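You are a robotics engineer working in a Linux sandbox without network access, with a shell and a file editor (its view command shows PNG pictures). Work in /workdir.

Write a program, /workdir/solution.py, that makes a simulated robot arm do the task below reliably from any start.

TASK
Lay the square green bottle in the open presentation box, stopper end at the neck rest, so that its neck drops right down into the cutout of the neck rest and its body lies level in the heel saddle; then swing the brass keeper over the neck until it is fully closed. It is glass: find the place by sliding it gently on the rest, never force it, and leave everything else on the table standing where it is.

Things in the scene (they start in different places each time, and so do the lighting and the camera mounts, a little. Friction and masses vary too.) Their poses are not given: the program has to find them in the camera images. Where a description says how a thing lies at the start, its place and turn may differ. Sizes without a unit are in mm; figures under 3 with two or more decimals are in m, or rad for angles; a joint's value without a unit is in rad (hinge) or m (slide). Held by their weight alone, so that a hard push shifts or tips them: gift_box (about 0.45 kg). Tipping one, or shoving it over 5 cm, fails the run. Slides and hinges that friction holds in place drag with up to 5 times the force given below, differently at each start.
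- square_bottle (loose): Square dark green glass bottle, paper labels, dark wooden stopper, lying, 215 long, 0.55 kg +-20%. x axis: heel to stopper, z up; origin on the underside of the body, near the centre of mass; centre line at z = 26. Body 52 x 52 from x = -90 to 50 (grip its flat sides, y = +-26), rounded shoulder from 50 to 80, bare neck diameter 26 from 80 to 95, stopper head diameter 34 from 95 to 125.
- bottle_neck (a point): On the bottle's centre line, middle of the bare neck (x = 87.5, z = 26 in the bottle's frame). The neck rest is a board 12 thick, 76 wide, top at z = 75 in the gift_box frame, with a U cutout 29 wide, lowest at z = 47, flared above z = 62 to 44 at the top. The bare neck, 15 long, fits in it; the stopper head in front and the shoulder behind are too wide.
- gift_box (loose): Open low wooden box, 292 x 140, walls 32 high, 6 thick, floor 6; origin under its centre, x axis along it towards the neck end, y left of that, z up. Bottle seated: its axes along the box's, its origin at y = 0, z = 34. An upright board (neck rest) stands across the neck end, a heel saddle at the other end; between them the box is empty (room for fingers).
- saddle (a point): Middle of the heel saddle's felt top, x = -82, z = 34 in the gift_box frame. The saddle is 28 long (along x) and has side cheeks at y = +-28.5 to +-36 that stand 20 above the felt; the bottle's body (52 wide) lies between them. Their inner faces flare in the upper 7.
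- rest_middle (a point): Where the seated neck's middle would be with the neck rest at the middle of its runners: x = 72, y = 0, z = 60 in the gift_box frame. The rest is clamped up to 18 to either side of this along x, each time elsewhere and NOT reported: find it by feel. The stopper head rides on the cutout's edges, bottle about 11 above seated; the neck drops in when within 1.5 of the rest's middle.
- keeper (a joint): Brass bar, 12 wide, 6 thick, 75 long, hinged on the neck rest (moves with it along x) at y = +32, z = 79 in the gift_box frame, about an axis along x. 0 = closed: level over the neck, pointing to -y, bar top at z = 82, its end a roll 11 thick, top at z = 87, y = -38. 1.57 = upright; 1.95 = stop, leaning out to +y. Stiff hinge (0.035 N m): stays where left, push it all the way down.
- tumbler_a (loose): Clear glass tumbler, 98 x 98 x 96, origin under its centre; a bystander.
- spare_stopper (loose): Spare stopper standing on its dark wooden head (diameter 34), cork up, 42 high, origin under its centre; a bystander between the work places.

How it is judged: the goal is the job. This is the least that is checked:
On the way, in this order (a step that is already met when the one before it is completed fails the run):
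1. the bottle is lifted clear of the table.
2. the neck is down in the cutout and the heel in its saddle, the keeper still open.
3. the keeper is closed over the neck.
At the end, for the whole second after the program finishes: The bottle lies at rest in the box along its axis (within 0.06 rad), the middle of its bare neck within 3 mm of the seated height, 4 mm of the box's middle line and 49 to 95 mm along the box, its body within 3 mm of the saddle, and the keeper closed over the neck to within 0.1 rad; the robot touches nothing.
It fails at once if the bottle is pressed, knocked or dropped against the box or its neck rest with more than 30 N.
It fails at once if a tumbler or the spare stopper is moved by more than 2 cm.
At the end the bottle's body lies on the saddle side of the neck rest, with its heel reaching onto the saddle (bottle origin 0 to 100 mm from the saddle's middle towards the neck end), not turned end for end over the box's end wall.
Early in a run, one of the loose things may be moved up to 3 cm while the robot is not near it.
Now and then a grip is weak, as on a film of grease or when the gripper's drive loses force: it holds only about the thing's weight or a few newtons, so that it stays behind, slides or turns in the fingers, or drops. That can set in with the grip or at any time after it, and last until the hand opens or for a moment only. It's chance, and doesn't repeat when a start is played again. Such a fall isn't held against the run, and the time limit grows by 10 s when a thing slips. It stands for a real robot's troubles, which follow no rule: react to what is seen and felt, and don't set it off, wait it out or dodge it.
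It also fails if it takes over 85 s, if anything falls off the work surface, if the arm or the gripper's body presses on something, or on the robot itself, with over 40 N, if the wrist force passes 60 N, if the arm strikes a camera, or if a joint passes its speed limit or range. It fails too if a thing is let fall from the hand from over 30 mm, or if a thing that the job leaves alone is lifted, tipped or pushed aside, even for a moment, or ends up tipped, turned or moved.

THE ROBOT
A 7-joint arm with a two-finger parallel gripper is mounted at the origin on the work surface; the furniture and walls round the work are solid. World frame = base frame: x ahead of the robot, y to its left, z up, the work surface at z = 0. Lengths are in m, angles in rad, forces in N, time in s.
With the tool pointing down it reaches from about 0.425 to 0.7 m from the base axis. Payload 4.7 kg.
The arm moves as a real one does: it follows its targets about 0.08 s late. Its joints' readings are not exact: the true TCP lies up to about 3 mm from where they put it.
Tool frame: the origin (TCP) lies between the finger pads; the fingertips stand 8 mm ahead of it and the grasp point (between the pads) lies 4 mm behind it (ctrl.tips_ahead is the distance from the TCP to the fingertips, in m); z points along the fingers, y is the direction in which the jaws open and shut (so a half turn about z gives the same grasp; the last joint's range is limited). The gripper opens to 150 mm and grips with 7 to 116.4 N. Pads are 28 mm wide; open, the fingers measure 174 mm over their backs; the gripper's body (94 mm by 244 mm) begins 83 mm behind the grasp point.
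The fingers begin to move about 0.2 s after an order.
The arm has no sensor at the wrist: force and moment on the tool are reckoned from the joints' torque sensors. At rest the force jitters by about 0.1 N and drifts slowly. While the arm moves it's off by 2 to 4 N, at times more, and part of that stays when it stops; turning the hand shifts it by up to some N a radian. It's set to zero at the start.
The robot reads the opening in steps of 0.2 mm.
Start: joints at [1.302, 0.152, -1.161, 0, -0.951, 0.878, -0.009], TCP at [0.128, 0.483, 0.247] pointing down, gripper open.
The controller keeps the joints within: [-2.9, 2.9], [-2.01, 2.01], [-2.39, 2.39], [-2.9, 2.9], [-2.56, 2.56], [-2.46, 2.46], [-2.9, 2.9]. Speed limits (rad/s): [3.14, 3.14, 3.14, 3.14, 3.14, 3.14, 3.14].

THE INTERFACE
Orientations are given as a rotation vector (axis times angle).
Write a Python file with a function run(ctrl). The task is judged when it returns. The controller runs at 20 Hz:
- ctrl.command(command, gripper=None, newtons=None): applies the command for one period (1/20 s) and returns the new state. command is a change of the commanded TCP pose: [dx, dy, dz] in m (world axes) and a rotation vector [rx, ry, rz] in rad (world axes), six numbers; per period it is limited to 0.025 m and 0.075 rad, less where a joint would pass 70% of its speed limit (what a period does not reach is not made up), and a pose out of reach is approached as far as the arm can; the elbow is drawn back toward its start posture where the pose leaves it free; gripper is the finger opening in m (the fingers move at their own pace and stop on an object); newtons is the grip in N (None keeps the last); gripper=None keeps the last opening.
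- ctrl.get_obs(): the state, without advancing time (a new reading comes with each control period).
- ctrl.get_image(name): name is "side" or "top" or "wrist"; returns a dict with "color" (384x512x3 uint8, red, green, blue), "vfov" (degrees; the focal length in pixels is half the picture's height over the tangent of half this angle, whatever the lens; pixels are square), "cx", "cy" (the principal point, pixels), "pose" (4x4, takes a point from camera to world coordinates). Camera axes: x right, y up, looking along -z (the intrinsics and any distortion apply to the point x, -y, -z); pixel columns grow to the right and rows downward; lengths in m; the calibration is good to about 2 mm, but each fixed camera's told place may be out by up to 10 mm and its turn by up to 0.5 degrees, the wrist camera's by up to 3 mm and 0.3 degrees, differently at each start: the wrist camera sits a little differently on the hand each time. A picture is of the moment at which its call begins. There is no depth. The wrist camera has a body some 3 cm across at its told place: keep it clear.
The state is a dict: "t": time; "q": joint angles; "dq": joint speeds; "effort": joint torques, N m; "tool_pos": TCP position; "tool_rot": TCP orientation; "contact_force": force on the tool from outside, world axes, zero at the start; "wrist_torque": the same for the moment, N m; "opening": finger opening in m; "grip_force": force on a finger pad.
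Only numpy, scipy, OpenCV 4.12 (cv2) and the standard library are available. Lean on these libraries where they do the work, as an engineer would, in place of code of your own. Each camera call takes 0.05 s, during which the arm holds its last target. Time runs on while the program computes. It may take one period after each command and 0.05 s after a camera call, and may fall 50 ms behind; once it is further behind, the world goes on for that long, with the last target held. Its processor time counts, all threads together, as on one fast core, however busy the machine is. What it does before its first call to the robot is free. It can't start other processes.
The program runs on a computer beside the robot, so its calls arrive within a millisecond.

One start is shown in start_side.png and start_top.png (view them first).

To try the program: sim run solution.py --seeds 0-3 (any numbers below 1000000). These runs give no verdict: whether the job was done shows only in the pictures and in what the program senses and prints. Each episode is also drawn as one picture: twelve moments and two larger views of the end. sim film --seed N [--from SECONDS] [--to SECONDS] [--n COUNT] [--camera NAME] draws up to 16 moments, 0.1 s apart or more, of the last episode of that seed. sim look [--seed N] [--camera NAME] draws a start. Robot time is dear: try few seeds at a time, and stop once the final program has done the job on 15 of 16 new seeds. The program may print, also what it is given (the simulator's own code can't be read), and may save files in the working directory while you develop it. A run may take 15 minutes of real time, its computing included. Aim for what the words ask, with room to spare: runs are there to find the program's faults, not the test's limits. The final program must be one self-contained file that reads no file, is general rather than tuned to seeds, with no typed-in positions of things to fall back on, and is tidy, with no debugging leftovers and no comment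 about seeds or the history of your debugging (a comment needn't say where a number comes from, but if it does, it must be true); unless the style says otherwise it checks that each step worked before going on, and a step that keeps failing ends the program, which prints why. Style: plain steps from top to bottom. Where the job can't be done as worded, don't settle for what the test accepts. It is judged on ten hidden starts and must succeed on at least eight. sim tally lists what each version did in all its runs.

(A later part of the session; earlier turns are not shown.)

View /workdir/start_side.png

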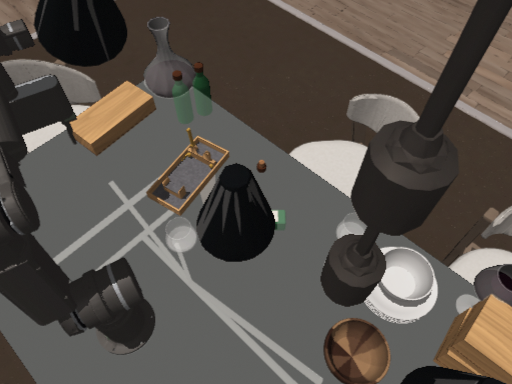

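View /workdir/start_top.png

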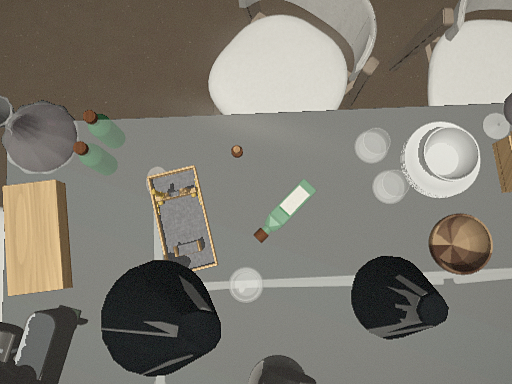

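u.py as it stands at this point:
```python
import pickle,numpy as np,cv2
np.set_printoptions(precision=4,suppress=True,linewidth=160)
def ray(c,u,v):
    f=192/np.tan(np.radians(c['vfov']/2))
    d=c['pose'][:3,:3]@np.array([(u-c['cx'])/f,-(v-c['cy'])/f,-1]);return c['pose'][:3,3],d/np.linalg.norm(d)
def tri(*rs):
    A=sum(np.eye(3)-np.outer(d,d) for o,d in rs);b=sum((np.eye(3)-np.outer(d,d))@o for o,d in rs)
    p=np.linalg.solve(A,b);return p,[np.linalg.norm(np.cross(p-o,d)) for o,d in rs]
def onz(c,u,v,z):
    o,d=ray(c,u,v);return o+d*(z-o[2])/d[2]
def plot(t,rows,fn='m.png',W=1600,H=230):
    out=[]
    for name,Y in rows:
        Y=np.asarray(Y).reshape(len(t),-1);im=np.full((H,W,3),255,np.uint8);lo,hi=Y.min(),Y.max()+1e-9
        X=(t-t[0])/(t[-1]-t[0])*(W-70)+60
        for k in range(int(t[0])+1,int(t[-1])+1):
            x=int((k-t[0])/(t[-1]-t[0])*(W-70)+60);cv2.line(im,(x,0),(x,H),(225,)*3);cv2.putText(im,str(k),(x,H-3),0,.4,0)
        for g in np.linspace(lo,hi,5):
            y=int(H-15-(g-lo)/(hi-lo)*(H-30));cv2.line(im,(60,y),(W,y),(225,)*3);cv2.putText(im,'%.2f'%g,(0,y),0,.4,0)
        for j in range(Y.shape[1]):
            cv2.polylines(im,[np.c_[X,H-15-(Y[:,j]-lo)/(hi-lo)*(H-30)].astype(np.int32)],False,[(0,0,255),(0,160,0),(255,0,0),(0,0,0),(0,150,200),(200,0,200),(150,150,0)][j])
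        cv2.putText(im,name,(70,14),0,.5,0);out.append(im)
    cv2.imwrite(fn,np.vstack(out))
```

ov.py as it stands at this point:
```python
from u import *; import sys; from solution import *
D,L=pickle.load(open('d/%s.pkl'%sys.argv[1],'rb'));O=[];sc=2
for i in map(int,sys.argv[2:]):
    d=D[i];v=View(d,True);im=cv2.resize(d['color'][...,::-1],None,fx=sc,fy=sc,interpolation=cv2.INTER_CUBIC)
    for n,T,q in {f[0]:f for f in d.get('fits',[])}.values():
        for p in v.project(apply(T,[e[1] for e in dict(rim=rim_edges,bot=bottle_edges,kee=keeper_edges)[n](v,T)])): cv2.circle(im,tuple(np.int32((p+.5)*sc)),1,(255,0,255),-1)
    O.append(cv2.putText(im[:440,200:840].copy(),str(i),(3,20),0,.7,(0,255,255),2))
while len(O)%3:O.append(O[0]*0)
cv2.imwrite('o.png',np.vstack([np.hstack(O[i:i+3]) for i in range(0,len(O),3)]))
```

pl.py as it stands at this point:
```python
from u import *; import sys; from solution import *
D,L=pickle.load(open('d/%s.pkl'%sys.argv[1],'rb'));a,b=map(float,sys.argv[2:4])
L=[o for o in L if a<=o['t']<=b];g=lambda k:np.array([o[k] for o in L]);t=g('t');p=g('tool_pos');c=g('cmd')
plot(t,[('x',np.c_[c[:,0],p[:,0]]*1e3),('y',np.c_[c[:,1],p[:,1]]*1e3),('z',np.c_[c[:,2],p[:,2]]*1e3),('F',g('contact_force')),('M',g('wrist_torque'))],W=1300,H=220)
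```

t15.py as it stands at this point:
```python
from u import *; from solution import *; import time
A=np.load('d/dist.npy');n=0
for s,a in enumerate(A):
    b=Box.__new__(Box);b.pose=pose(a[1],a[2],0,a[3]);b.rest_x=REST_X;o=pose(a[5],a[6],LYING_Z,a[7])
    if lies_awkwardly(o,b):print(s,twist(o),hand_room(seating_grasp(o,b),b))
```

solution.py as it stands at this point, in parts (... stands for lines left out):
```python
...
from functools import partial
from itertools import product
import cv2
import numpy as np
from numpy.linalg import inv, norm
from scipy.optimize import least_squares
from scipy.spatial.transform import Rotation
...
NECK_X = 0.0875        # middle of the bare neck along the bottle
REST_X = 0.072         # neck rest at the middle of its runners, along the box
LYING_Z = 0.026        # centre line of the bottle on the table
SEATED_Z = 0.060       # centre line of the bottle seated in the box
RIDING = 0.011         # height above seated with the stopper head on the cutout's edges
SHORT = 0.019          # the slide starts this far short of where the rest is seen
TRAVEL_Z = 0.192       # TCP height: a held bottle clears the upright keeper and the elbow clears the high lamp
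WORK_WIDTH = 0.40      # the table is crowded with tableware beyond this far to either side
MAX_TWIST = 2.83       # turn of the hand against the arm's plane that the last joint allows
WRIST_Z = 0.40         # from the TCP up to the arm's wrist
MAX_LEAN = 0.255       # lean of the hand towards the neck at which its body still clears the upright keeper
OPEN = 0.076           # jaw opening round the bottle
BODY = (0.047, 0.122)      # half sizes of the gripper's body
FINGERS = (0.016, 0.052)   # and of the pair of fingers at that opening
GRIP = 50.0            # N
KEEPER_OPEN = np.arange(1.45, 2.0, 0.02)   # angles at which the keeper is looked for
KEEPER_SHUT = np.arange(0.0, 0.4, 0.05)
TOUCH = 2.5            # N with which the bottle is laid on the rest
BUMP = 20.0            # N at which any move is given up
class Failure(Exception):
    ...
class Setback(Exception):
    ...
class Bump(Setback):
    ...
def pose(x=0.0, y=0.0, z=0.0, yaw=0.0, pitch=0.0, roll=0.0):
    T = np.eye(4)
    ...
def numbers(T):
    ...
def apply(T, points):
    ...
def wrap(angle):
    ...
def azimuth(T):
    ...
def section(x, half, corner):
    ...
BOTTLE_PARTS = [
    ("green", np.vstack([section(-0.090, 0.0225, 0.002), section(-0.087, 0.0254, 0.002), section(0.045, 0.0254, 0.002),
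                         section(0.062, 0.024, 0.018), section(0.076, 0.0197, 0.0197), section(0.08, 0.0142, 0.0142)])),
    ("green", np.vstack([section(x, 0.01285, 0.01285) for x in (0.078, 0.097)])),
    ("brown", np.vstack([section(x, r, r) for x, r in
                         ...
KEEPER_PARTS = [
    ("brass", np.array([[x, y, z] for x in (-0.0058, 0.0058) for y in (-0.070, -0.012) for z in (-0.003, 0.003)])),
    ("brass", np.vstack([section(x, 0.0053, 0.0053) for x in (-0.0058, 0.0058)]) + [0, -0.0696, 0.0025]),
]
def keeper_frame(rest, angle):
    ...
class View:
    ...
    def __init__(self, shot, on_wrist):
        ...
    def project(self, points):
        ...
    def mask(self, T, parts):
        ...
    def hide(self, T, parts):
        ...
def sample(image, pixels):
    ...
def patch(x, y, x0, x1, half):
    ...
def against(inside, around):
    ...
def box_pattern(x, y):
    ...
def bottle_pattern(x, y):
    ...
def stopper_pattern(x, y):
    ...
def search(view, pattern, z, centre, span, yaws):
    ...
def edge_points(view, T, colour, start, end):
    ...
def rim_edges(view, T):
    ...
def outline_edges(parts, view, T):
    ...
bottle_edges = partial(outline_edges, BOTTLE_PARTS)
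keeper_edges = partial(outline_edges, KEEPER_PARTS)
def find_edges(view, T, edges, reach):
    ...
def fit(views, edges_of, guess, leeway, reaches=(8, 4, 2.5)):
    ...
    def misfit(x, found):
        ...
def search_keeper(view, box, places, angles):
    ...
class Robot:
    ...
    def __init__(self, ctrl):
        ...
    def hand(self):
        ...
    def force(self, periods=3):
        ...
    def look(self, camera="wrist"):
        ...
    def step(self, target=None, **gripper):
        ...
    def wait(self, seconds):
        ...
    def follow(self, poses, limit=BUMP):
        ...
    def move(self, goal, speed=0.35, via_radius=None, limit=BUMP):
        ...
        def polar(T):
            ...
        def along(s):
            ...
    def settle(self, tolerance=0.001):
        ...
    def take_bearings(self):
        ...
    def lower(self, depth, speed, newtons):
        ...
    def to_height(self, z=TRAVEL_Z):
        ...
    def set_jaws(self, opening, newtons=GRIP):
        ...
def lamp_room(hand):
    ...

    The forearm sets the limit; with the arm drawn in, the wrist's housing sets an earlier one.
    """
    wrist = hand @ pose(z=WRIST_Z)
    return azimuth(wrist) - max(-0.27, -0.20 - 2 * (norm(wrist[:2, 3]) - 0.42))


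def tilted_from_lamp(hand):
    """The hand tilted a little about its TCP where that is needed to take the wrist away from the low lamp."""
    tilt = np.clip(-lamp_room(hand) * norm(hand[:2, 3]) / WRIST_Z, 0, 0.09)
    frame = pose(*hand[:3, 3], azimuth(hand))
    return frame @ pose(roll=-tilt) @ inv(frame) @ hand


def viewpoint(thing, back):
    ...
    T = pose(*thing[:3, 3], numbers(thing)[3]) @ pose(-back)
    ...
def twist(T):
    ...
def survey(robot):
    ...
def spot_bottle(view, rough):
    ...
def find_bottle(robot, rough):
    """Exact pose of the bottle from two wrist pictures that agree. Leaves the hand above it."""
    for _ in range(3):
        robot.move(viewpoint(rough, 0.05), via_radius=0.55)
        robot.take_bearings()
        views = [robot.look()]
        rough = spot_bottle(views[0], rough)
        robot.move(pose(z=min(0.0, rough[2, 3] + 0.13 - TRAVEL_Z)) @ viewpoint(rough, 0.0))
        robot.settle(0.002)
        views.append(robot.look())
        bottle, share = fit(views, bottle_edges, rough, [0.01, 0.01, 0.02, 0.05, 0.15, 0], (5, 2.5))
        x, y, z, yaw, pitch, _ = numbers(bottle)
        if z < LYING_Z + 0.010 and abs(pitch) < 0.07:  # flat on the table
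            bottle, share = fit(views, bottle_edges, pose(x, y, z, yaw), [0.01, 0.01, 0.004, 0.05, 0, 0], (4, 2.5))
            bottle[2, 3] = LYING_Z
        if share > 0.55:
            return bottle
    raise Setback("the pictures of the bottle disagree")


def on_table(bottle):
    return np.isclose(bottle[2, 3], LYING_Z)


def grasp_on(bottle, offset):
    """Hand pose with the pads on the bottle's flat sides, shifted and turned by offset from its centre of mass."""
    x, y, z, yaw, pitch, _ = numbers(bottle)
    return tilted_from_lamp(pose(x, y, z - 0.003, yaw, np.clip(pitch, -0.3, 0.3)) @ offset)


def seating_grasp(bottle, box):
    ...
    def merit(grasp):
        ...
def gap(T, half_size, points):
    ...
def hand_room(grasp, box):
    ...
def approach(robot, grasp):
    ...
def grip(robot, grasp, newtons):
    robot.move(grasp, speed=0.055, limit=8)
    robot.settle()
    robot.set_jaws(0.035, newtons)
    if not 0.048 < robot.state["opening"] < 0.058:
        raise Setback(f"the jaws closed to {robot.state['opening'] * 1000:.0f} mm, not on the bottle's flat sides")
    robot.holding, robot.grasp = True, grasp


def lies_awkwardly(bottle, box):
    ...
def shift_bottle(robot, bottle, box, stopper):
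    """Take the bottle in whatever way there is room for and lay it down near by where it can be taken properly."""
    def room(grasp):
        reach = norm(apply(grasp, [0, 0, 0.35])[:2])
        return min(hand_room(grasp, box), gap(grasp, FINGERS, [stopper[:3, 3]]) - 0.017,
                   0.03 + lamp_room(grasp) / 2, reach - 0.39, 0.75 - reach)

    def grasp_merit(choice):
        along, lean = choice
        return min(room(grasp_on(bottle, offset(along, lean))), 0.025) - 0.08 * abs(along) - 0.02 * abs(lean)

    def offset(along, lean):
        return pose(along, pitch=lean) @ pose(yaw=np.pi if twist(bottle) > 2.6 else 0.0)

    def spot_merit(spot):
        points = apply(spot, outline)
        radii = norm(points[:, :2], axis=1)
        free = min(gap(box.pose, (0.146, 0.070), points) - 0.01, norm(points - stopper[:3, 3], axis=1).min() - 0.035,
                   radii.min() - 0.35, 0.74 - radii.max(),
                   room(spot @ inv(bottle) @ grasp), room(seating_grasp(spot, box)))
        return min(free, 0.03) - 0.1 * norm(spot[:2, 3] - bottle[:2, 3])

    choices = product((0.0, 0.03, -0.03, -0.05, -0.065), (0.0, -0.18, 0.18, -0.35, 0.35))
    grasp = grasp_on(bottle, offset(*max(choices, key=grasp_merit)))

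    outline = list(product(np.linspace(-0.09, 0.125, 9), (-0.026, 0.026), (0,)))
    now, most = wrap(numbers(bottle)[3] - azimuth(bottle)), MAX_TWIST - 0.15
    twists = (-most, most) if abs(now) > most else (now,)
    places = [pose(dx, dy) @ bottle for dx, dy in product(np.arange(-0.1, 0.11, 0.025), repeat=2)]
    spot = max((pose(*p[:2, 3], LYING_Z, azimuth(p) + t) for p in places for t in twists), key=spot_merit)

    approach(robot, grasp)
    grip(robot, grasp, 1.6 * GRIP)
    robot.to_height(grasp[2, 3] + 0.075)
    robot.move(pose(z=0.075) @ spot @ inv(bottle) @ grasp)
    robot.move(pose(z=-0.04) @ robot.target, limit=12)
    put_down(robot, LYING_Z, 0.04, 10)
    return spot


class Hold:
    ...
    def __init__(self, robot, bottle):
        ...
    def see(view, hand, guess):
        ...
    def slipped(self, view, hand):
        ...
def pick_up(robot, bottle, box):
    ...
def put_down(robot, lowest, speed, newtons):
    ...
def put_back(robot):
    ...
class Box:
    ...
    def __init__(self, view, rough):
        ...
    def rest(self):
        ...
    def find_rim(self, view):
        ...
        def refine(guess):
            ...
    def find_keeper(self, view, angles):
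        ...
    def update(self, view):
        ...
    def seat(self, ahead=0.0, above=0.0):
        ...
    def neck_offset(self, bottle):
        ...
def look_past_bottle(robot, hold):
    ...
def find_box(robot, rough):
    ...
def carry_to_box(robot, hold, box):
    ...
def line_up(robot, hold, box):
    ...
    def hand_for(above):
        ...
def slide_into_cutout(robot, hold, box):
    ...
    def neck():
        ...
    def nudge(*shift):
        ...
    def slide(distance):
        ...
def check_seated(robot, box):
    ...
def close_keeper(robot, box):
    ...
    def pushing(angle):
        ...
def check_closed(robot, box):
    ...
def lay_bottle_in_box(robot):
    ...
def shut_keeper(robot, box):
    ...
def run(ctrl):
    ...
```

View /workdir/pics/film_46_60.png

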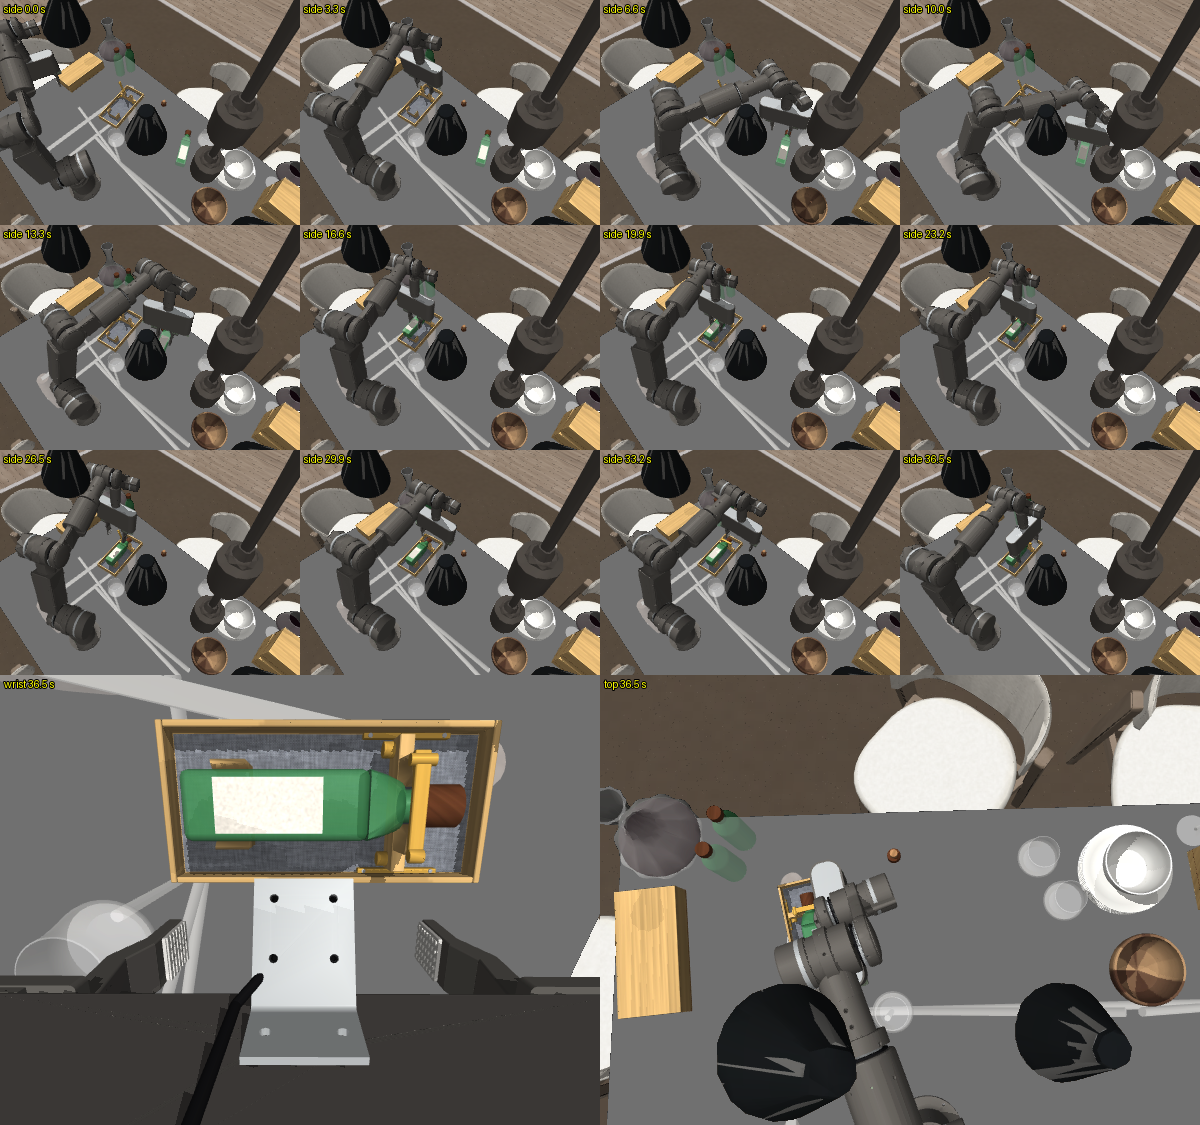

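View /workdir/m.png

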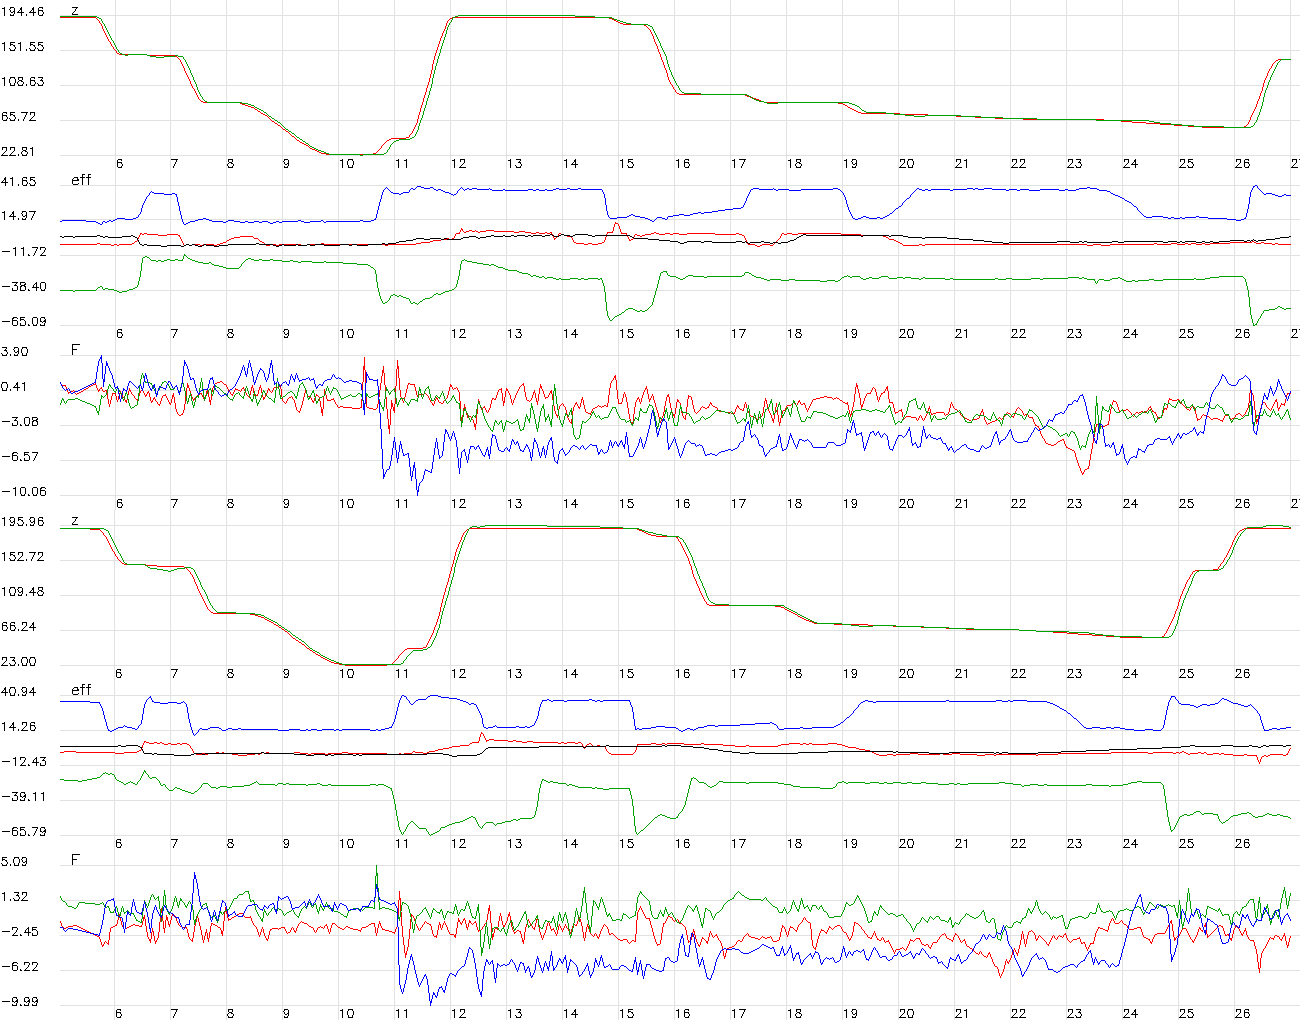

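```bash
cd /workdir && awk 'length>120' solution.py; sim run solution.py --seeds 5000-5003
```

```text
seed 5000: ran (8.25 s, 0.45 s of it while the program computed)
  peaks (forces smoothed over 0.04 s; joint_speed as a share of its limit): {'wrist_N': 4.71, 'joint_speed': 0.21}
  printed:
    Stopped: the arm cannot get at the bottle without striking the low lamp
seed 5001: ran (39.58 s, 0.53 s of it while the program computed)
  peaks (forces smoothed over 0.04 s; joint_speed as a share of its limit): {'wrist_N': 11.74, 'joint_speed': 0.41}
  printed:
    Bottle seated: neck [ 0.1 -0.5 -1.5] mm from the middle of its seat.
    Keeper closed: -0.04 rad.
seed 5002: ran (36.63 s, 0.57 s of it while the program computed)
  peaks (forces smoothed over 0.04 s; joint_speed as a share of its limit): {'wrist_N': 11.7, 'joint_speed': 0.47}
  printed:
    Bottle seated: neck [-0.2  0.1 -5.8] mm from the middle of its seat.
    Keeper closed: -0.03 rad.
seed 5003: ran (38.73 s, 0.47 s of it while the program computed)
  peaks (forces smoothed over 0.04 s; joint_speed as a share of its limit): {'wrist_N': 13.0, 'joint_speed': 0.46}
  printed:
    Bottle seated: neck [-0.3 -0.  -0.9] mm from the middle of its seat.
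    Keeper closed: -0.00 rad.
seed 5000 drawn, picture: /workdir/pics/film_50_5000.png
seed 5001 drawn, picture: /workdir/pics/film_50_5001.png
seed 5002 drawn, picture: /workdir/pics/film_50_5002.png
seed 5003 drawn, picture: /workdir/pics/film_50_5003.png
4 run
```

View /workdir/pics/film_50_5000.png

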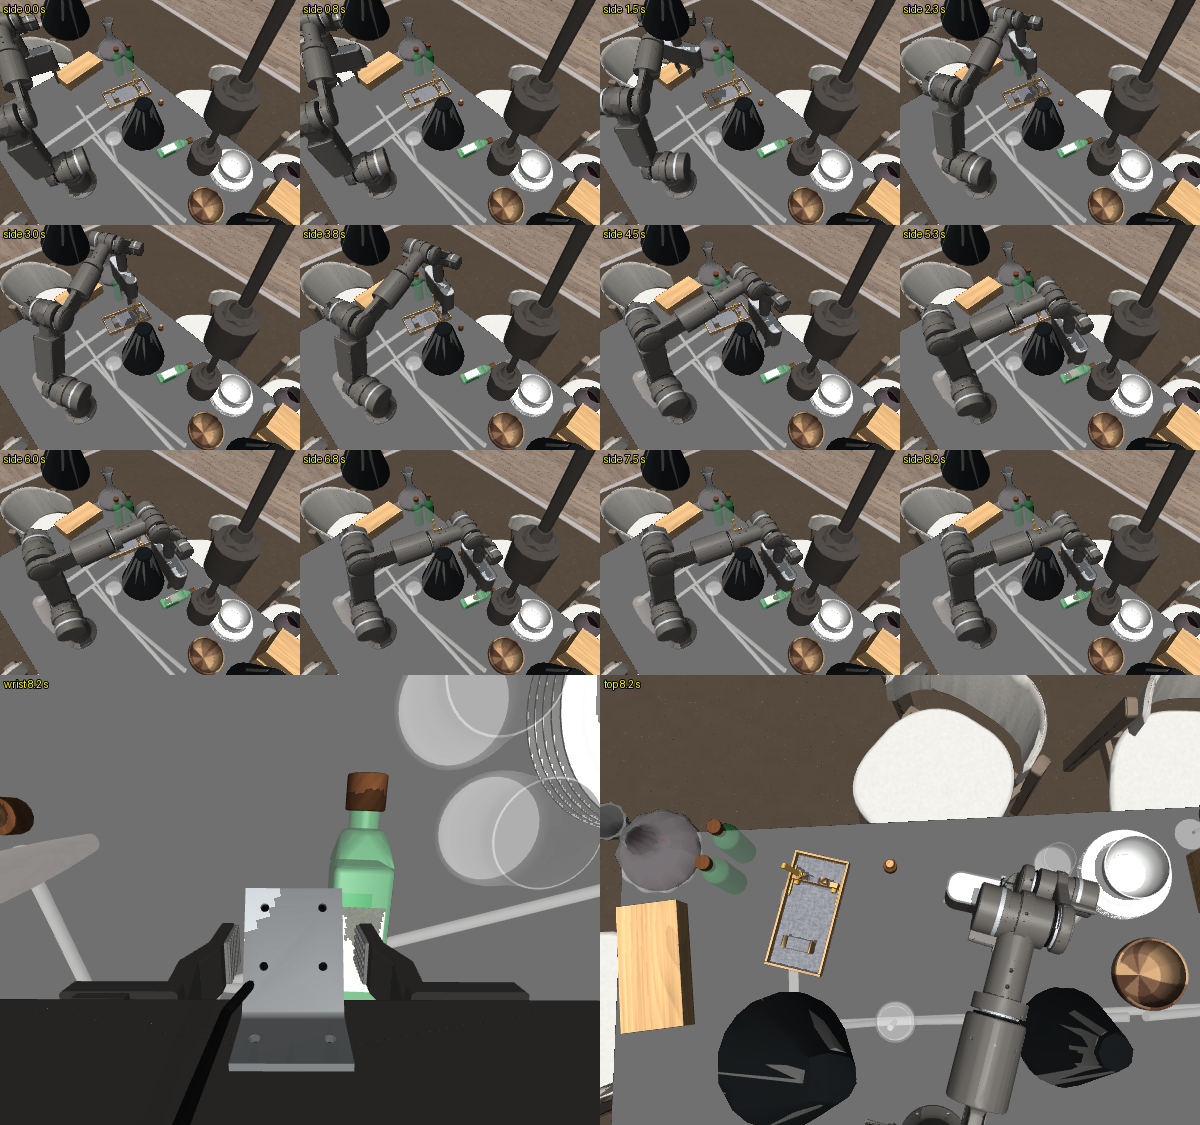

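```bash
cd /workdir && python3 - <<'E'
exec(open('ed.py').read())
rep('''def tilted_from_lamp(hand):
    """The hand tilted a little about its TCP where that is needed to take the wrist away from the low lamp."""
    tilt = np.clip(-lamp_room(hand) * norm(hand[:2, 3]) / WRIST_Z, 0, 0.09)''','''def tilted_from_lamp(hand, most_tilt):
    """The hand tilted about its TCP where that is needed to take the wrist away from the low lamp."""
    tilt = np.clip(-lamp_room(hand) * norm(hand[:2, 3]) / WRIST_Z, 0, most_tilt)''')
rep("def grasp_on(bottle, offset):","def grasp_on(bottle, offset, most_tilt=0.09):")
rep("0.3)) @ offset)","0.3)) @ offset, most_tilt)")
rep('0.048 < robot.state["opening"] < 0.058','0.048 < robot.state["opening"] < 0.061')
between("    def grasp_merit(choice):","    def spot_merit",'''    def grasp_merit(grasp):
        along, _, _, _, lean, roll = abs(numbers(inv(bottle) @ grasp))
        return min(room(grasp), 0.025) - 0.08 * along - 0.02 * lean - 0.04 * roll

''')
rep("radii.min() - 0.35, 0.74 - radii.max(),","radii.min() - 0.35, 0.74 - radii.max(), 0.03 + lamp_room(spot) / 2,")
between("    choices = product((0.0, 0.03","\n    outline = list",'''    facing = pose(yaw=np.pi if twist(bottle) > 2.6 else 0.0)
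    offsets = [pose(along, 0, 0.006, pitch=lean) @ facing
               for along in (0.0, 0.03, -0.03, -0.05, -0.065) for lean in (0.0, -0.18, 0.18, -0.35, 0.35)]
    grasp = max((grasp_on(bottle, offset, most_tilt=0.27) for offset in offsets), key=grasp_merit)
''')
save()
E
cat > t19.py <<'E'
from u import *; import solution as S; from solution import *
A=np.load('d/dist.npy');A=np.delete(A,[23,70],0)
X=[]
for az in (-.36,-.40,-.45):
  for r in (.45,.52,.62):
    for tw in (-2.9,-1.2,-.4,0.2,.6,2.4):X.append([-1,.55,.27,-.2,0,r*np.cos(az),r*np.sin(az),az+tw])
class R:
    def __getattr__(s,n):return lambda *a,**k:None
    target=np.eye(4)
G=[0]
S.approach=lambda r,g:G.__setitem__(0,g);S.grip=S.put_down=lambda *a:None
for a in np.vstack([A,X]):
    b=Box.__new__(Box);b.pose=pose(a[1],a[2],0,a[3]);b.rest_x=REST_X;o=pose(a[5],a[6],LYING_Z,a[7])
    if lies_awkwardly(o,b):
        sp=shift_bottle(R(),o,b,pose(.62,.08));g=G[0]
        print(int(a[0]),'az %.2f r %.2f tw %.1f'%(azimuth(o),norm(o[:2,3]),wrap(a[7]-azimuth(o))),numbers(inv(o)@g)[[0,4,5]].round(2),'lamp %.3f hand %.3f'%(lamp_room(g),hand_room(g,b)),(sp-o)[:2,3],lies_awkwardly(sp,b))
E
python3 t19.py
```

```text
0 az 0.45 r 0.58 tw 3.1 [0. 0. 0.] lamp 0.720 hand 0.101 [0. 0.] False
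0 az -0.25 r 0.58 tw 3.0 [0. 0. 0.] lamp 0.021 hand 0.158 [ 0. -0.] False
0 az 0.57 r 0.64 tw -1.6 [0.03 0.   0.  ] lamp 0.795 hand 0.027 [ 0.025 -0.025] False
0 az -0.25 r 0.54 tw -3.0 [0. 0. 0.] lamp 0.017 hand 0.232 [ 0. -0.] False
0 az 0.58 r 0.63 tw -1.2 [0.03 0.35 0.  ] lamp 0.629 hand 0.023 [ 0.   -0.05] False
0 az 0.26 r 0.60 tw 3.1 [0.03 0.18 0.  ] lamp 0.523 hand 0.050 [-0.025  0.025] False
0 az 0.34 r 0.66 tw 2.9 [0. 0. 0.] lamp 0.612 hand 0.062 [-0.05 -0.  ] False
0 az 0.34 r 0.56 tw -0.1 [-0.05  0.    0.  ] lamp 0.618 hand 0.020 [-0.05  0.05] False
0 az 0.26 r 0.63 tw 2.8 [-0.06  0.    0.  ] lamp 0.496 hand 0.002 [-0.025  0.05 ] False
-1 az -0.36 r 0.45 tw -2.9 [ 0.    0.03 -0.11] lamp 0.004 hand 0.304 [0.075 0.025] False
-1 az -0.36 r 0.45 tw -1.2 [ 0.   -0.18  0.  ] lamp 0.015 hand 0.306 [0.025 0.05 ] False
-1 az -0.36 r 0.45 tw -0.4 [-0.   -0.04 -0.1 ] lamp 0.004 hand 0.238 [0.05 0.05] False
-1 az -0.36 r 0.52 tw -2.9 [-0.    0.03 -0.11] lamp -0.000 hand 0.321 [-0.    0.05] False
-1 az -0.36 r 0.52 tw -1.2 [ 0.   -0.18  0.  ] lamp 0.044 hand 0.331 [-0.    0.05] False
-1 az -0.36 r 0.52 tw -0.4 [ 0.   -0.05 -0.11] lamp -0.000 hand 0.243 [-0.    0.05] False
-1 az -0.36 r 0.62 tw -2.9 [-0.    0.03 -0.14] lamp -0.001 hand 0.344 [0.    0.075] False
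-1 az -0.36 r 0.62 tw -1.2 [ 0.   -0.18  0.  ] lamp 0.022 hand 0.367 [0.025 0.05 ] False
-1 az -0.36 r 0.62 tw -0.4 [ 0.   -0.05 -0.13] lamp -0.001 hand 0.254 [-0.025  0.075] False
-1 az -0.36 r 0.62 tw 0.2 [ 0.    0.03 -0.14] lamp -0.001 hand 0.345 [-0.025  0.075] False
-1 az -0.40 r 0.45 tw -2.9 [ 0.    0.04 -0.15] lamp 0.007 hand 0.327 [0.075 0.05 ] False
-1 az -0.40 r 0.45 tw -1.2 [ 0.   -0.21 -0.01] lamp 0.004 hand 0.331 [0.05 0.05] False
-1 az -0.40 r 0.45 tw -0.4 [ 0.   -0.06 -0.15] lamp 0.007 hand 0.243 [0.05 0.05] False
-1 az -0.40 r 0.45 tw 0.2 [ 0.    0.03 -0.15] lamp 0.007 hand 0.336 [0.05 0.05] False
-1 az -0.40 r 0.45 tw 2.4 [0.   0.11 0.12] lamp 0.007 hand 0.251 [0.075 0.05 ] False
-1 az -0.40 r 0.52 tw -2.9 [ 0.    0.04 -0.16] lamp -0.001 hand 0.343 [0.025 0.075] False
-1 az -0.40 r 0.52 tw -1.2 [ 0.   -0.18 -0.  ] lamp 0.004 hand 0.358 [0.    0.075] False
-1 az -0.40 r 0.52 tw -0.4 [ 0.   -0.07 -0.16] lamp -0.001 hand 0.256 [0.    0.075] False
-1 az -0.40 r 0.52 tw 0.2 [ 0.    0.03 -0.17] lamp -0.001 hand 0.349 [0.    0.075] False
-1 az -0.40 r 0.62 tw -2.9 [ 0.    0.05 -0.2 ] lamp -0.002 hand 0.365 [0.025 0.075] False
-1 az -0.40 r 0.62 tw -1.2 [-0.   -0.21 -0.01] lamp 0.000 hand 0.391 [0.025 0.075] False
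-1 az -0.40 r 0.62 tw -0.4 [-0.   -0.36 -0.03] lamp 0.004 hand 0.262 [-0.025  0.1  ] False
-1 az -0.40 r 0.62 tw 0.2 [-0.    0.04 -0.2 ] lamp -0.002 hand 0.366 [-0.025  0.1  ] False
-1 az -0.40 r 0.62 tw 0.6 [ 0.    0.24 -0.09] lamp -0.008 hand 0.330 [0.  0.1] False
-1 az -0.45 r 0.45 tw -2.9 [-0.    0.05 -0.21] lamp 0.006 hand 0.353 [0.1   0.075] False
-1 az -0.45 r 0.45 tw -1.2 [ 0.   -0.26 -0.03] lamp 0.012 hand 0.357 [0.05  0.075] False
-1 az -0.45 r 0.45 tw -0.4 [ 0.   -0.08 -0.2 ] lamp 0.006 hand 0.258 [0.075 0.075] False
-1 az -0.45 r 0.45 tw 0.2 [ 0.    0.04 -0.21] lamp 0.006 hand 0.349 [0.075 0.075] False
-1 az -0.45 r 0.45 tw 0.6 [ 0.    0.12 -0.18] lamp 0.006 hand 0.276 [0.05  0.075] False
-1 az -0.45 r 0.45 tw 2.4 [-0.    0.14  0.16] lamp 0.006 hand 0.266 [0.075 0.075] False
-1 az -0.45 r 0.52 tw -2.9 [ 0.    0.06 -0.23] lamp -0.003 hand 0.368 [0.025 0.1  ] False
-1 az -0.45 r 0.52 tw -1.2 [-0.   -0.24 -0.02] lamp 0.000 hand 0.385 [0.  0.1] False
-1 az -0.45 r 0.52 tw -0.4 [ 0.   -0.09 -0.22] lamp -0.003 hand 0.264 [0.  0.1] False
-1 az -0.45 r 0.52 tw 0.2 [ 0.    0.05 -0.23] lamp -0.003 hand 0.361 [0.  0.1] False
-1 az -0.45 r 0.52 tw 0.6 [-0.    0.13 -0.19] lamp -0.003 hand 0.300 [0.  0.1] False
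-1 az -0.45 r 0.52 tw 2.4 [0.   0.36 0.01] lamp 0.005 hand 0.275 [0.025 0.1  ] False
-1 az -0.45 r 0.62 tw -2.9 [-0.    0.06 -0.26] lamp -0.010 hand 0.383 [0.025 0.1  ] False
-1 az -0.45 r 0.62 tw -1.2 [-0.03 -0.21 -0.01] lamp 0.000 hand 0.394 [0.05 0.1 ] False
-1 az -0.45 r 0.62 tw -0.4 [ 0.   -0.1  -0.25] lamp -0.010 hand 0.280 [0.  0.1] False
-1 az -0.45 r 0.62 tw 0.2 [ 0.    0.05 -0.26] lamp -0.010 hand 0.377 [0.  0.1] False
-1 az -0.45 r 0.62 tw 0.6 [ 0.    0.15 -0.22] lamp -0.010 hand 0.353 [0.  0.1] False
-1 az -0.45 r 0.62 tw 2.4 [-0.    0.35  0.  ] lamp 0.000 hand 0.326 [0.025 0.1  ] False
```

```bash
cd /workdir && python3 mkdbg.py 0 && sim run dbg.py --seeds 5000 && sim film --seed 5000 --from 7 --to 18 --n 16 --camera wrist
```

```text
seed 5000: ran (8.27 s, 0.47 s of it while the program computed)
  peaks (forces smoothed over 0.04 s; joint_speed as a share of its limit): {'wrist_N': 4.71, 'joint_speed': 0.21}
  printed:
      0.1 survey
      0.3 find_box
      3.1 find_bottle
      7.0 pick_up
    Stopped: the arm cannot get at the bottle without striking the low lamp
    log r_340031
seed 5000 drawn, picture: /workdir/pics/film_51_5000.png
1 run
picture: /workdir/pics/part_8_5000.png
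```

```bash
cd /workdir && python3 - <<'E'
from u import *; from solution import *
D,L=pickle.load(open('d/r_340031.pkl','rb'))
for i,d in enumerate(D):
    print(i,d['obs']['tool_pos'])
    for f in d.get('fits',[]):print('   ',f[0],numbers(f[1]),f[2],azimuth(f[1]))
E
python3 ov.py r_340031 2 3
```

View /workdir/o.png

```text
0 [0.1261 0.4806 0.2427]
1 [0.5505 0.2987 0.196 ]
    rim [ 0.535   0.3025 -0.0053 -0.2407  0.      0.    ] 0.956989247311828 0.5146390235361464
2 [ 0.4618 -0.1282  0.1918]
    bot [ 0.4954 -0.1991 -0.007  -0.2281 -0.1237  0.    ] 0.9423076923076923 -0.3820337023264155
3 [ 0.5162 -0.1422  0.1228]
    bot [ 0.4928 -0.1963  0.004  -0.2274 -0.1549 -0.0001] 0.8461538461538461 -0.3789943110072471
```

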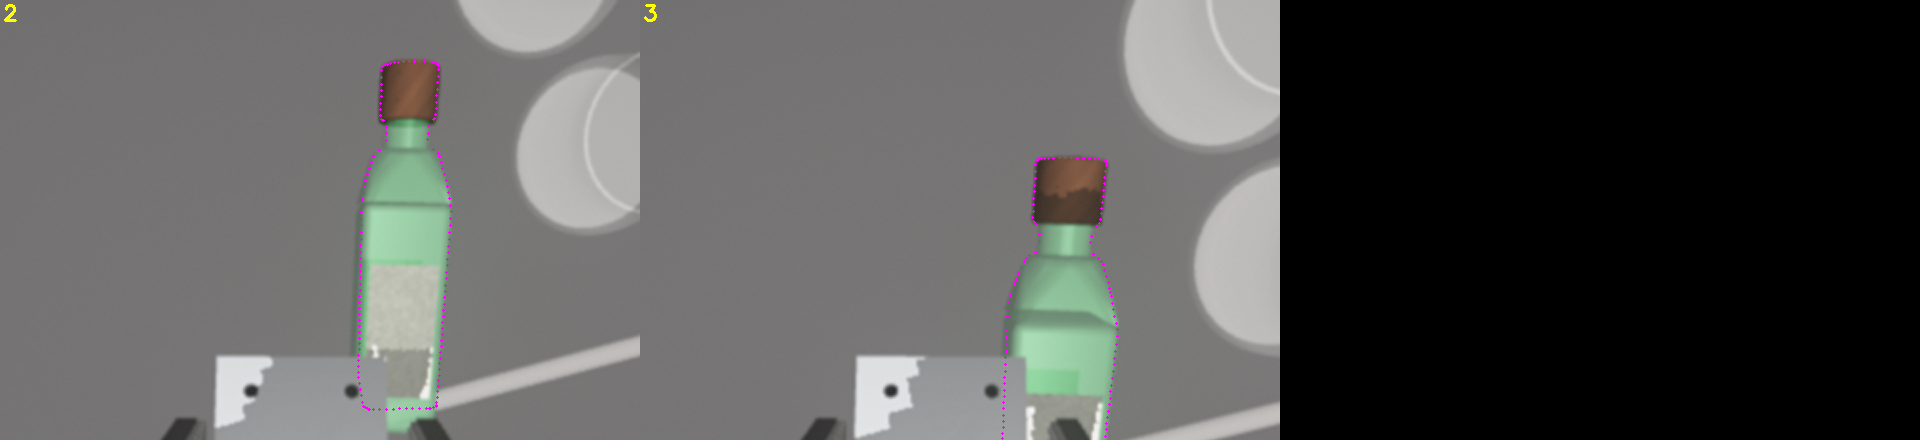

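```bash
cd /workdir && python3 - <<'E'
exec(open('ed.py').read())
between("        x, y, z, yaw, pitch, _ = numbers(bottle)\n        if z <","            bottle[2, 3] = LYING_Z",'''        _, _, z, yaw, pitch, _ = numbers(bottle)
        sunk = z - 0.09 * abs(pitch) < LYING_Z - 0.018  # an end inside the table: the slope is a misreading
        if z < LYING_Z + 0.010 and (abs(pitch) < 0.07 or sunk):  # flat on the table
            flat = pose(*apply(bottle, [NECK_X, 0, 0]), yaw) @ pose(-NECK_X)
            bottle, share = fit(views, bottle_edges, flat, [0.01, 0.01, 0.004, 0.05, 0, 0], (4, 2.5))
''')
save()
E
cat > t20.py <<'E'
from u import *; from solution import *; import glob
for f in sorted(glob.glob('d/r_*.pkl')):
    D,L=pickle.load(open(f,'rb'))
    if len(D)<4 or not all(D[i].get('fits') and D[i]['fits'][0][0]=='bot' for i in (2,3)):continue
    class R:
        i=1
        def look(s):s.i+=1;return View(D[s.i],True)
        def __getattr__(s,n):return lambda *a,**k:None
    try:b=find_bottle(R(),D[2]['fits'][0][1]);print(f,numbers(b),numbers(b)[[0,1,3]]-numbers(D[3]['fits'][-1][1])[[0,1,3]])
    except Exception as e:print(f,e)
E
python3 t20.py; python3 mkdbg.py 1 && sim run dbg.py --seeds 5000
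```

```text
d/r_307136.pkl [0.5945 0.166  0.026  2.413  0.     0.    ] [-0.0003  0.0001 -0.0004]
d/r_315092.pkl [0.6536 0.1643 0.026  2.8716 0.     0.    ] [-0.      0.      0.0001]
d/r_316533.pkl [ 0.427  -0.1768  0.026   1.1064  0.      0.    ] [ 0.  0. -0.]
d/r_319625.pkl [0.4366 0.0066 0.026  0.0014 0.     0.    ] [-0. -0.  0.]
d/r_319740.pkl [ 0.4714 -0.0399  0.026  -1.8365  0.      0.    ] [ 0.  0. -0.]
d/r_324617.pkl [0.6259 0.1056 0.026  2.4556 0.     0.    ] [ 0. -0.  0.]
d/r_330833.pkl [0.5037 0.2469 0.026  2.0989 0.     0.    ] [-0.  0. -0.]
d/r_340031.pkl [ 0.4922 -0.1918  0.026  -0.2696  0.      0.    ] [-0.0006  0.0045 -0.0422]
d/r_341369.pkl [ 0.4655 -0.1333  0.026   0.8278  0.      0.    ] [-0.      0.0001 -0.0006]
d/r_344822.pkl [0.4463 0.3263 0.026  2.9692 0.     0.    ] [-0.0001  0.      0.0002]
d/r_345181.pkl [ 0.5144 -0.2184  0.026   0.5224  0.      0.    ] [ 0.     -0.0001  0.0004]
d/r_346225.pkl [ 0.54    0.253   0.026  -2.2435  0.      0.    ] [ 0.0045 -0.017   0.5032]
d/r_347205.pkl [ 0.6314  0.3103  0.026  -2.7852  0.      0.    ] [ 0.     -0.     -0.0001]
d/r_352574.pkl [ 0.4665 -0.174   0.026   1.0834  0.      0.    ] [ 0. -0.  0.]
seed 5000: ran (50.27 s, 1.37 s of it while the program computed)
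  peaks (forces smoothed over 0.04 s; joint_speed as a share of its limit): {'wrist_N': 20.73, 'joint_speed': 0.39}
  printed:
      0.1 survey
      0.4 find_box
           1 rim [ 0.535   0.3025 -0.0052 -0.2404  0.      0.    ] 0.96
      3.2 find_bottle
           2 bot [ 0.4954 -0.199  -0.0068 -0.2287 -0.1204  0.    ] 0.95
           3 bot [ 0.4928 -0.1965  0.0032 -0.2261 -0.1587 -0.0003] 0.83
           3 bot [ 0.4922 -0.1919  0.0189 -0.2692  0.      0.    ] 0.80
      7.1 shift_bottle
     13.1 put_down
     15.6 find_bottle
           4 bot [ 0.5186 -0.1393  0.0201 -0.1635  0.0344  0.    ] 1.00
           5 bot [ 0.5179 -0.1392  0.0203 -0.1633  0.0137  0.    ] 1.00
           5 bot [ 0.5179 -0.1392  0.0194 -0.1632  0.      0.    ] 1.00
     18.7 pick_up
           6 bot [ 0.518  -0.1395  0.0188 -0.1619 -0.0011 -0.    ] 1.00
           7 bot [ 0.5175 -0.1401  0.0215 -0.1648 -0.     -0.0015] 0.99
           7 bot [ 0.5176 -0.1401  0.0206 -0.1649 -0.0078 -0.0015] 0.98
           8 bot [ 0.5179 -0.1406  0.0395 -0.1659 -0.0069 -0.0017] 0.97
     25.0 carry_to_box
           9 bot [ 0.552   0.2974  0.1895 -0.2415 -0.0071 -0.0013] 0.96
           9 rim [ 0.535   0.3024 -0.0056 -0.2385  0.      0.    ] 0.95
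     27.5 line_up
           10 bot [ 0.5017  0.3085  0.0916 -0.2401 -0.0121 -0.0015] 0.93
           10 rim [ 0.5349  0.3021 -0.0049 -0.2385  0.      0.    ] 0.93
           10 kee [ 0.6202  0.3143  0.0741 -0.2385  0.     -1.8727] 0.64
           11 bot [ 0.5089  0.3077  0.0863 -0.2399  0.0164 -0.0008] 0.90
           11 rim [ 0.5349  0.3021 -0.0048 -0.2387  0.      0.    ] 0.95
           11 kee [ 0.6201  0.3143  0.0742 -0.2387  0.     -1.8736] 0.68
     32.2 slide_into_cutout
     38.6 check_seated
           12 bot [ 0.5267  0.304   0.0529 -0.2399 -0.0013  0.    ] 1.00
           12 rim [ 0.535   0.3022 -0.0051 -0.2383  0.      0.    ] 0.96
           12 kee [ 0.6194  0.3146  0.0739 -0.2383 -0.     -1.8713] 0.73
    Bottle seated: neck [-0.  -0.4 -1.9] mm from the middle of its seat.
     39.7 close_keeper
     46.9 check_closed
           13 rim [ 0.5338  0.3001 -0.0043 -0.2398  0.      0.    ] 1.00
           13 kee [ 0.6199  0.312   0.0747 -0.2398  0.      0.0381] 0.86
    Keeper closed: -0.04 rad.
    log r_340031
seed 5000 drawn, picture: /workdir/pics/film_52_5000.png
1 run
```

```bash
cd /workdir && python3 pl.py r_340031 7 16; python3 - <<'E'
from u import *
D,L=pickle.load(open('d/r_340031.pkl','rb'))
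print([(round(o['t'],1),round(o['opening']*1e3,1)) for o in L if 10<o['t']<16][::5])
E
sim film --seed 5000 --from 9 --to 16 --n 12 --camera wrist
```

View /workdir/m.png

```text
[(10.0, 75.9), (10.3, 75.9), (10.5, 75.9), (10.8, 75.9), (11.0, 71.2), (11.3, 54.0), (11.5, 54.0), (11.8, 54.0), (12.0, 54.0), (12.3, 54.0), (12.5, 54.0), (12.8, 54.0), (13.0, 54.0), (13.3, 54.0), (13.5, 54.0), (13.8, 54.0), (14.0, 54.0), (14.3, 54.2), (14.5, 75.0), (14.8, 75.9), (15.0, 75.9), (15.3, 75.9), (15.5, 75.9), (15.8, 75.9)]
picture: /workdir/pics/part_9_5000.png
```

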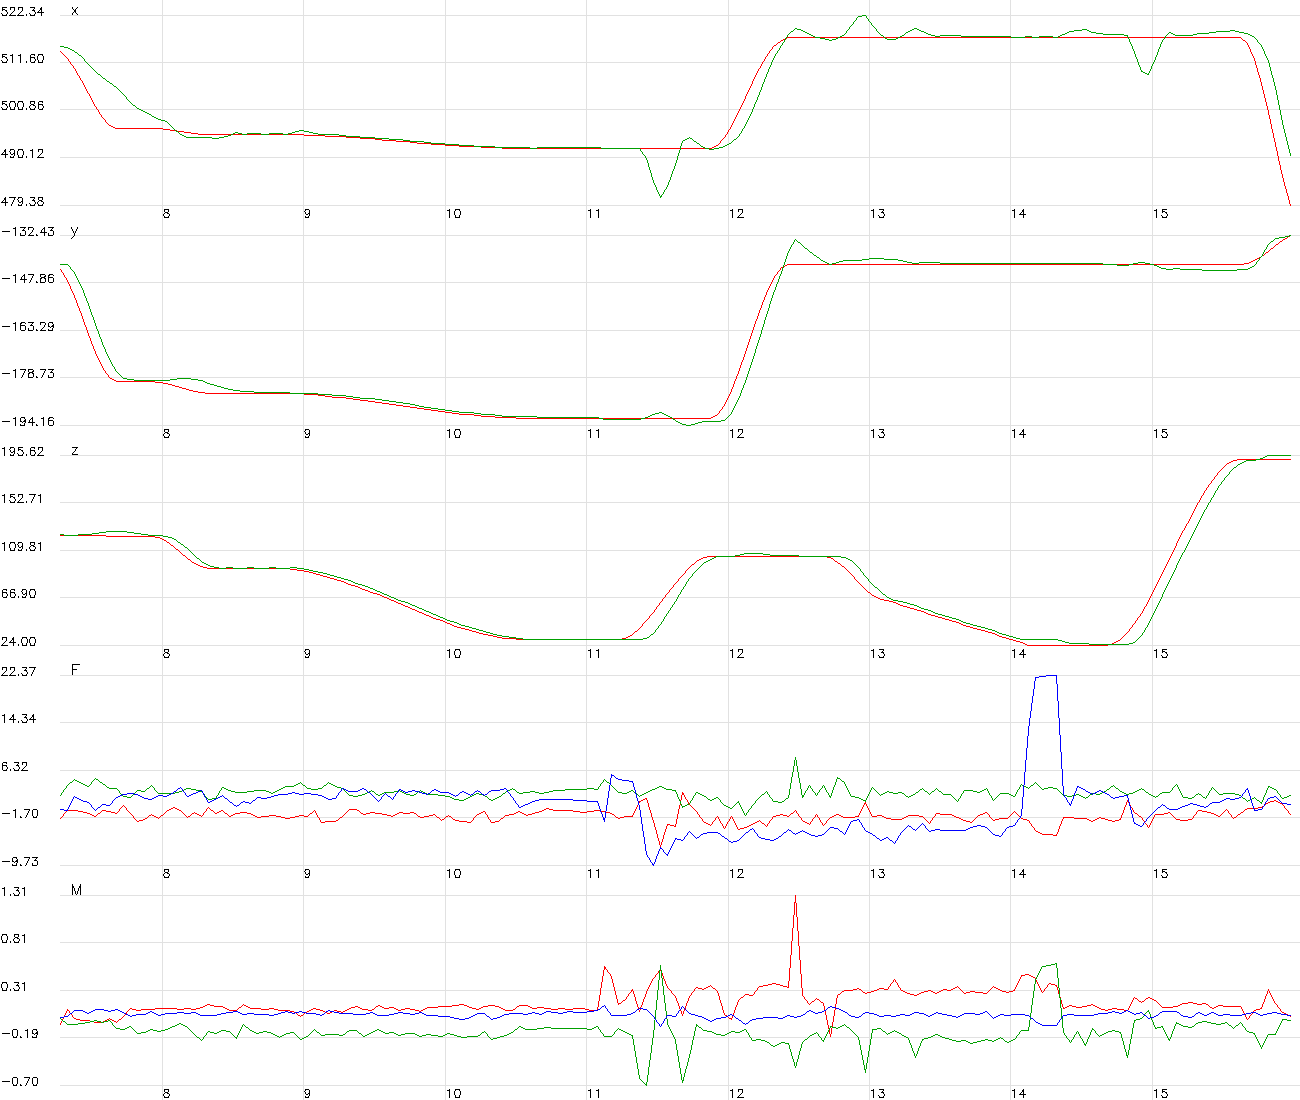

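```bash
cd /workdir && python3 - <<'E'
exec(open('ed.py').read())
between("    robot.move(pose(z=0.075) @ spot @ inv","    return spot",'''    laid = spot @ inv(bottle) @ grasp
    robot.move(pose(z=0.075) @ laid)
    robot.move(pose(z=0.015) @ laid, speed=0.12, limit=12)
    put_down(robot, laid[2, 3], 0.015, 5)
''')
save()
E
awk 'length>120' solution.py; sim run solution.py --seeds 6000-6003
```

```text
seed 6000: ran (38.16 s, 0.41 s of it while the program computed)
  peaks (forces smoothed over 0.04 s; joint_speed as a share of its limit): {'wrist_N': 13.37, 'joint_speed': 0.61}
  printed:
    Bottle seated: neck [-0.1 -0.5 -4.7] mm from the middle of its seat.
    Keeper closed: -0.03 rad.
seed 6001: ran (36.78 s, 0.42 s of it while the program computed)
  peaks (forces smoothed over 0.04 s; joint_speed as a share of its limit): {'wrist_N': 14.41, 'joint_speed': 0.39}
  printed:
    Bottle seated: neck [-0.1 -0.2 -3.8] mm from the middle of its seat.
    Keeper closed: -0.03 rad.
seed 6002: ran (37.82 s, 0.42 s of it while the program computed)
  peaks (forces smoothed over 0.04 s; joint_speed as a share of its limit): {'wrist_N': 13.78, 'joint_speed': 0.48}
  printed:
    Bottle seated: neck [-0.5  0.4 -2.2] mm from the middle of its seat.
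    Keeper closed: -0.00 rad.
seed 6003: ran (36.59 s, 0.49 s of it while the program computed)
  peaks (forces smoothed over 0.04 s; joint_speed as a share of its limit): {'wrist_N': 10.18, 'joint_speed': 0.6}
  printed:
    Bottle seated: neck [-0.3 -0.6 -2.9] mm from the middle of its seat.
    Keeper closed: -0.02 rad.
seed 6000 drawn, picture: /workdir/pics/film_56_6000.png
seed 6001 drawn, picture: /workdir/pics/film_56_6001.png
seed 6002 drawn, picture: /workdir/pics/film_56_6002.png
seed 6003 drawn, picture: /workdir/pics/film_56_6003.png
4 run
```

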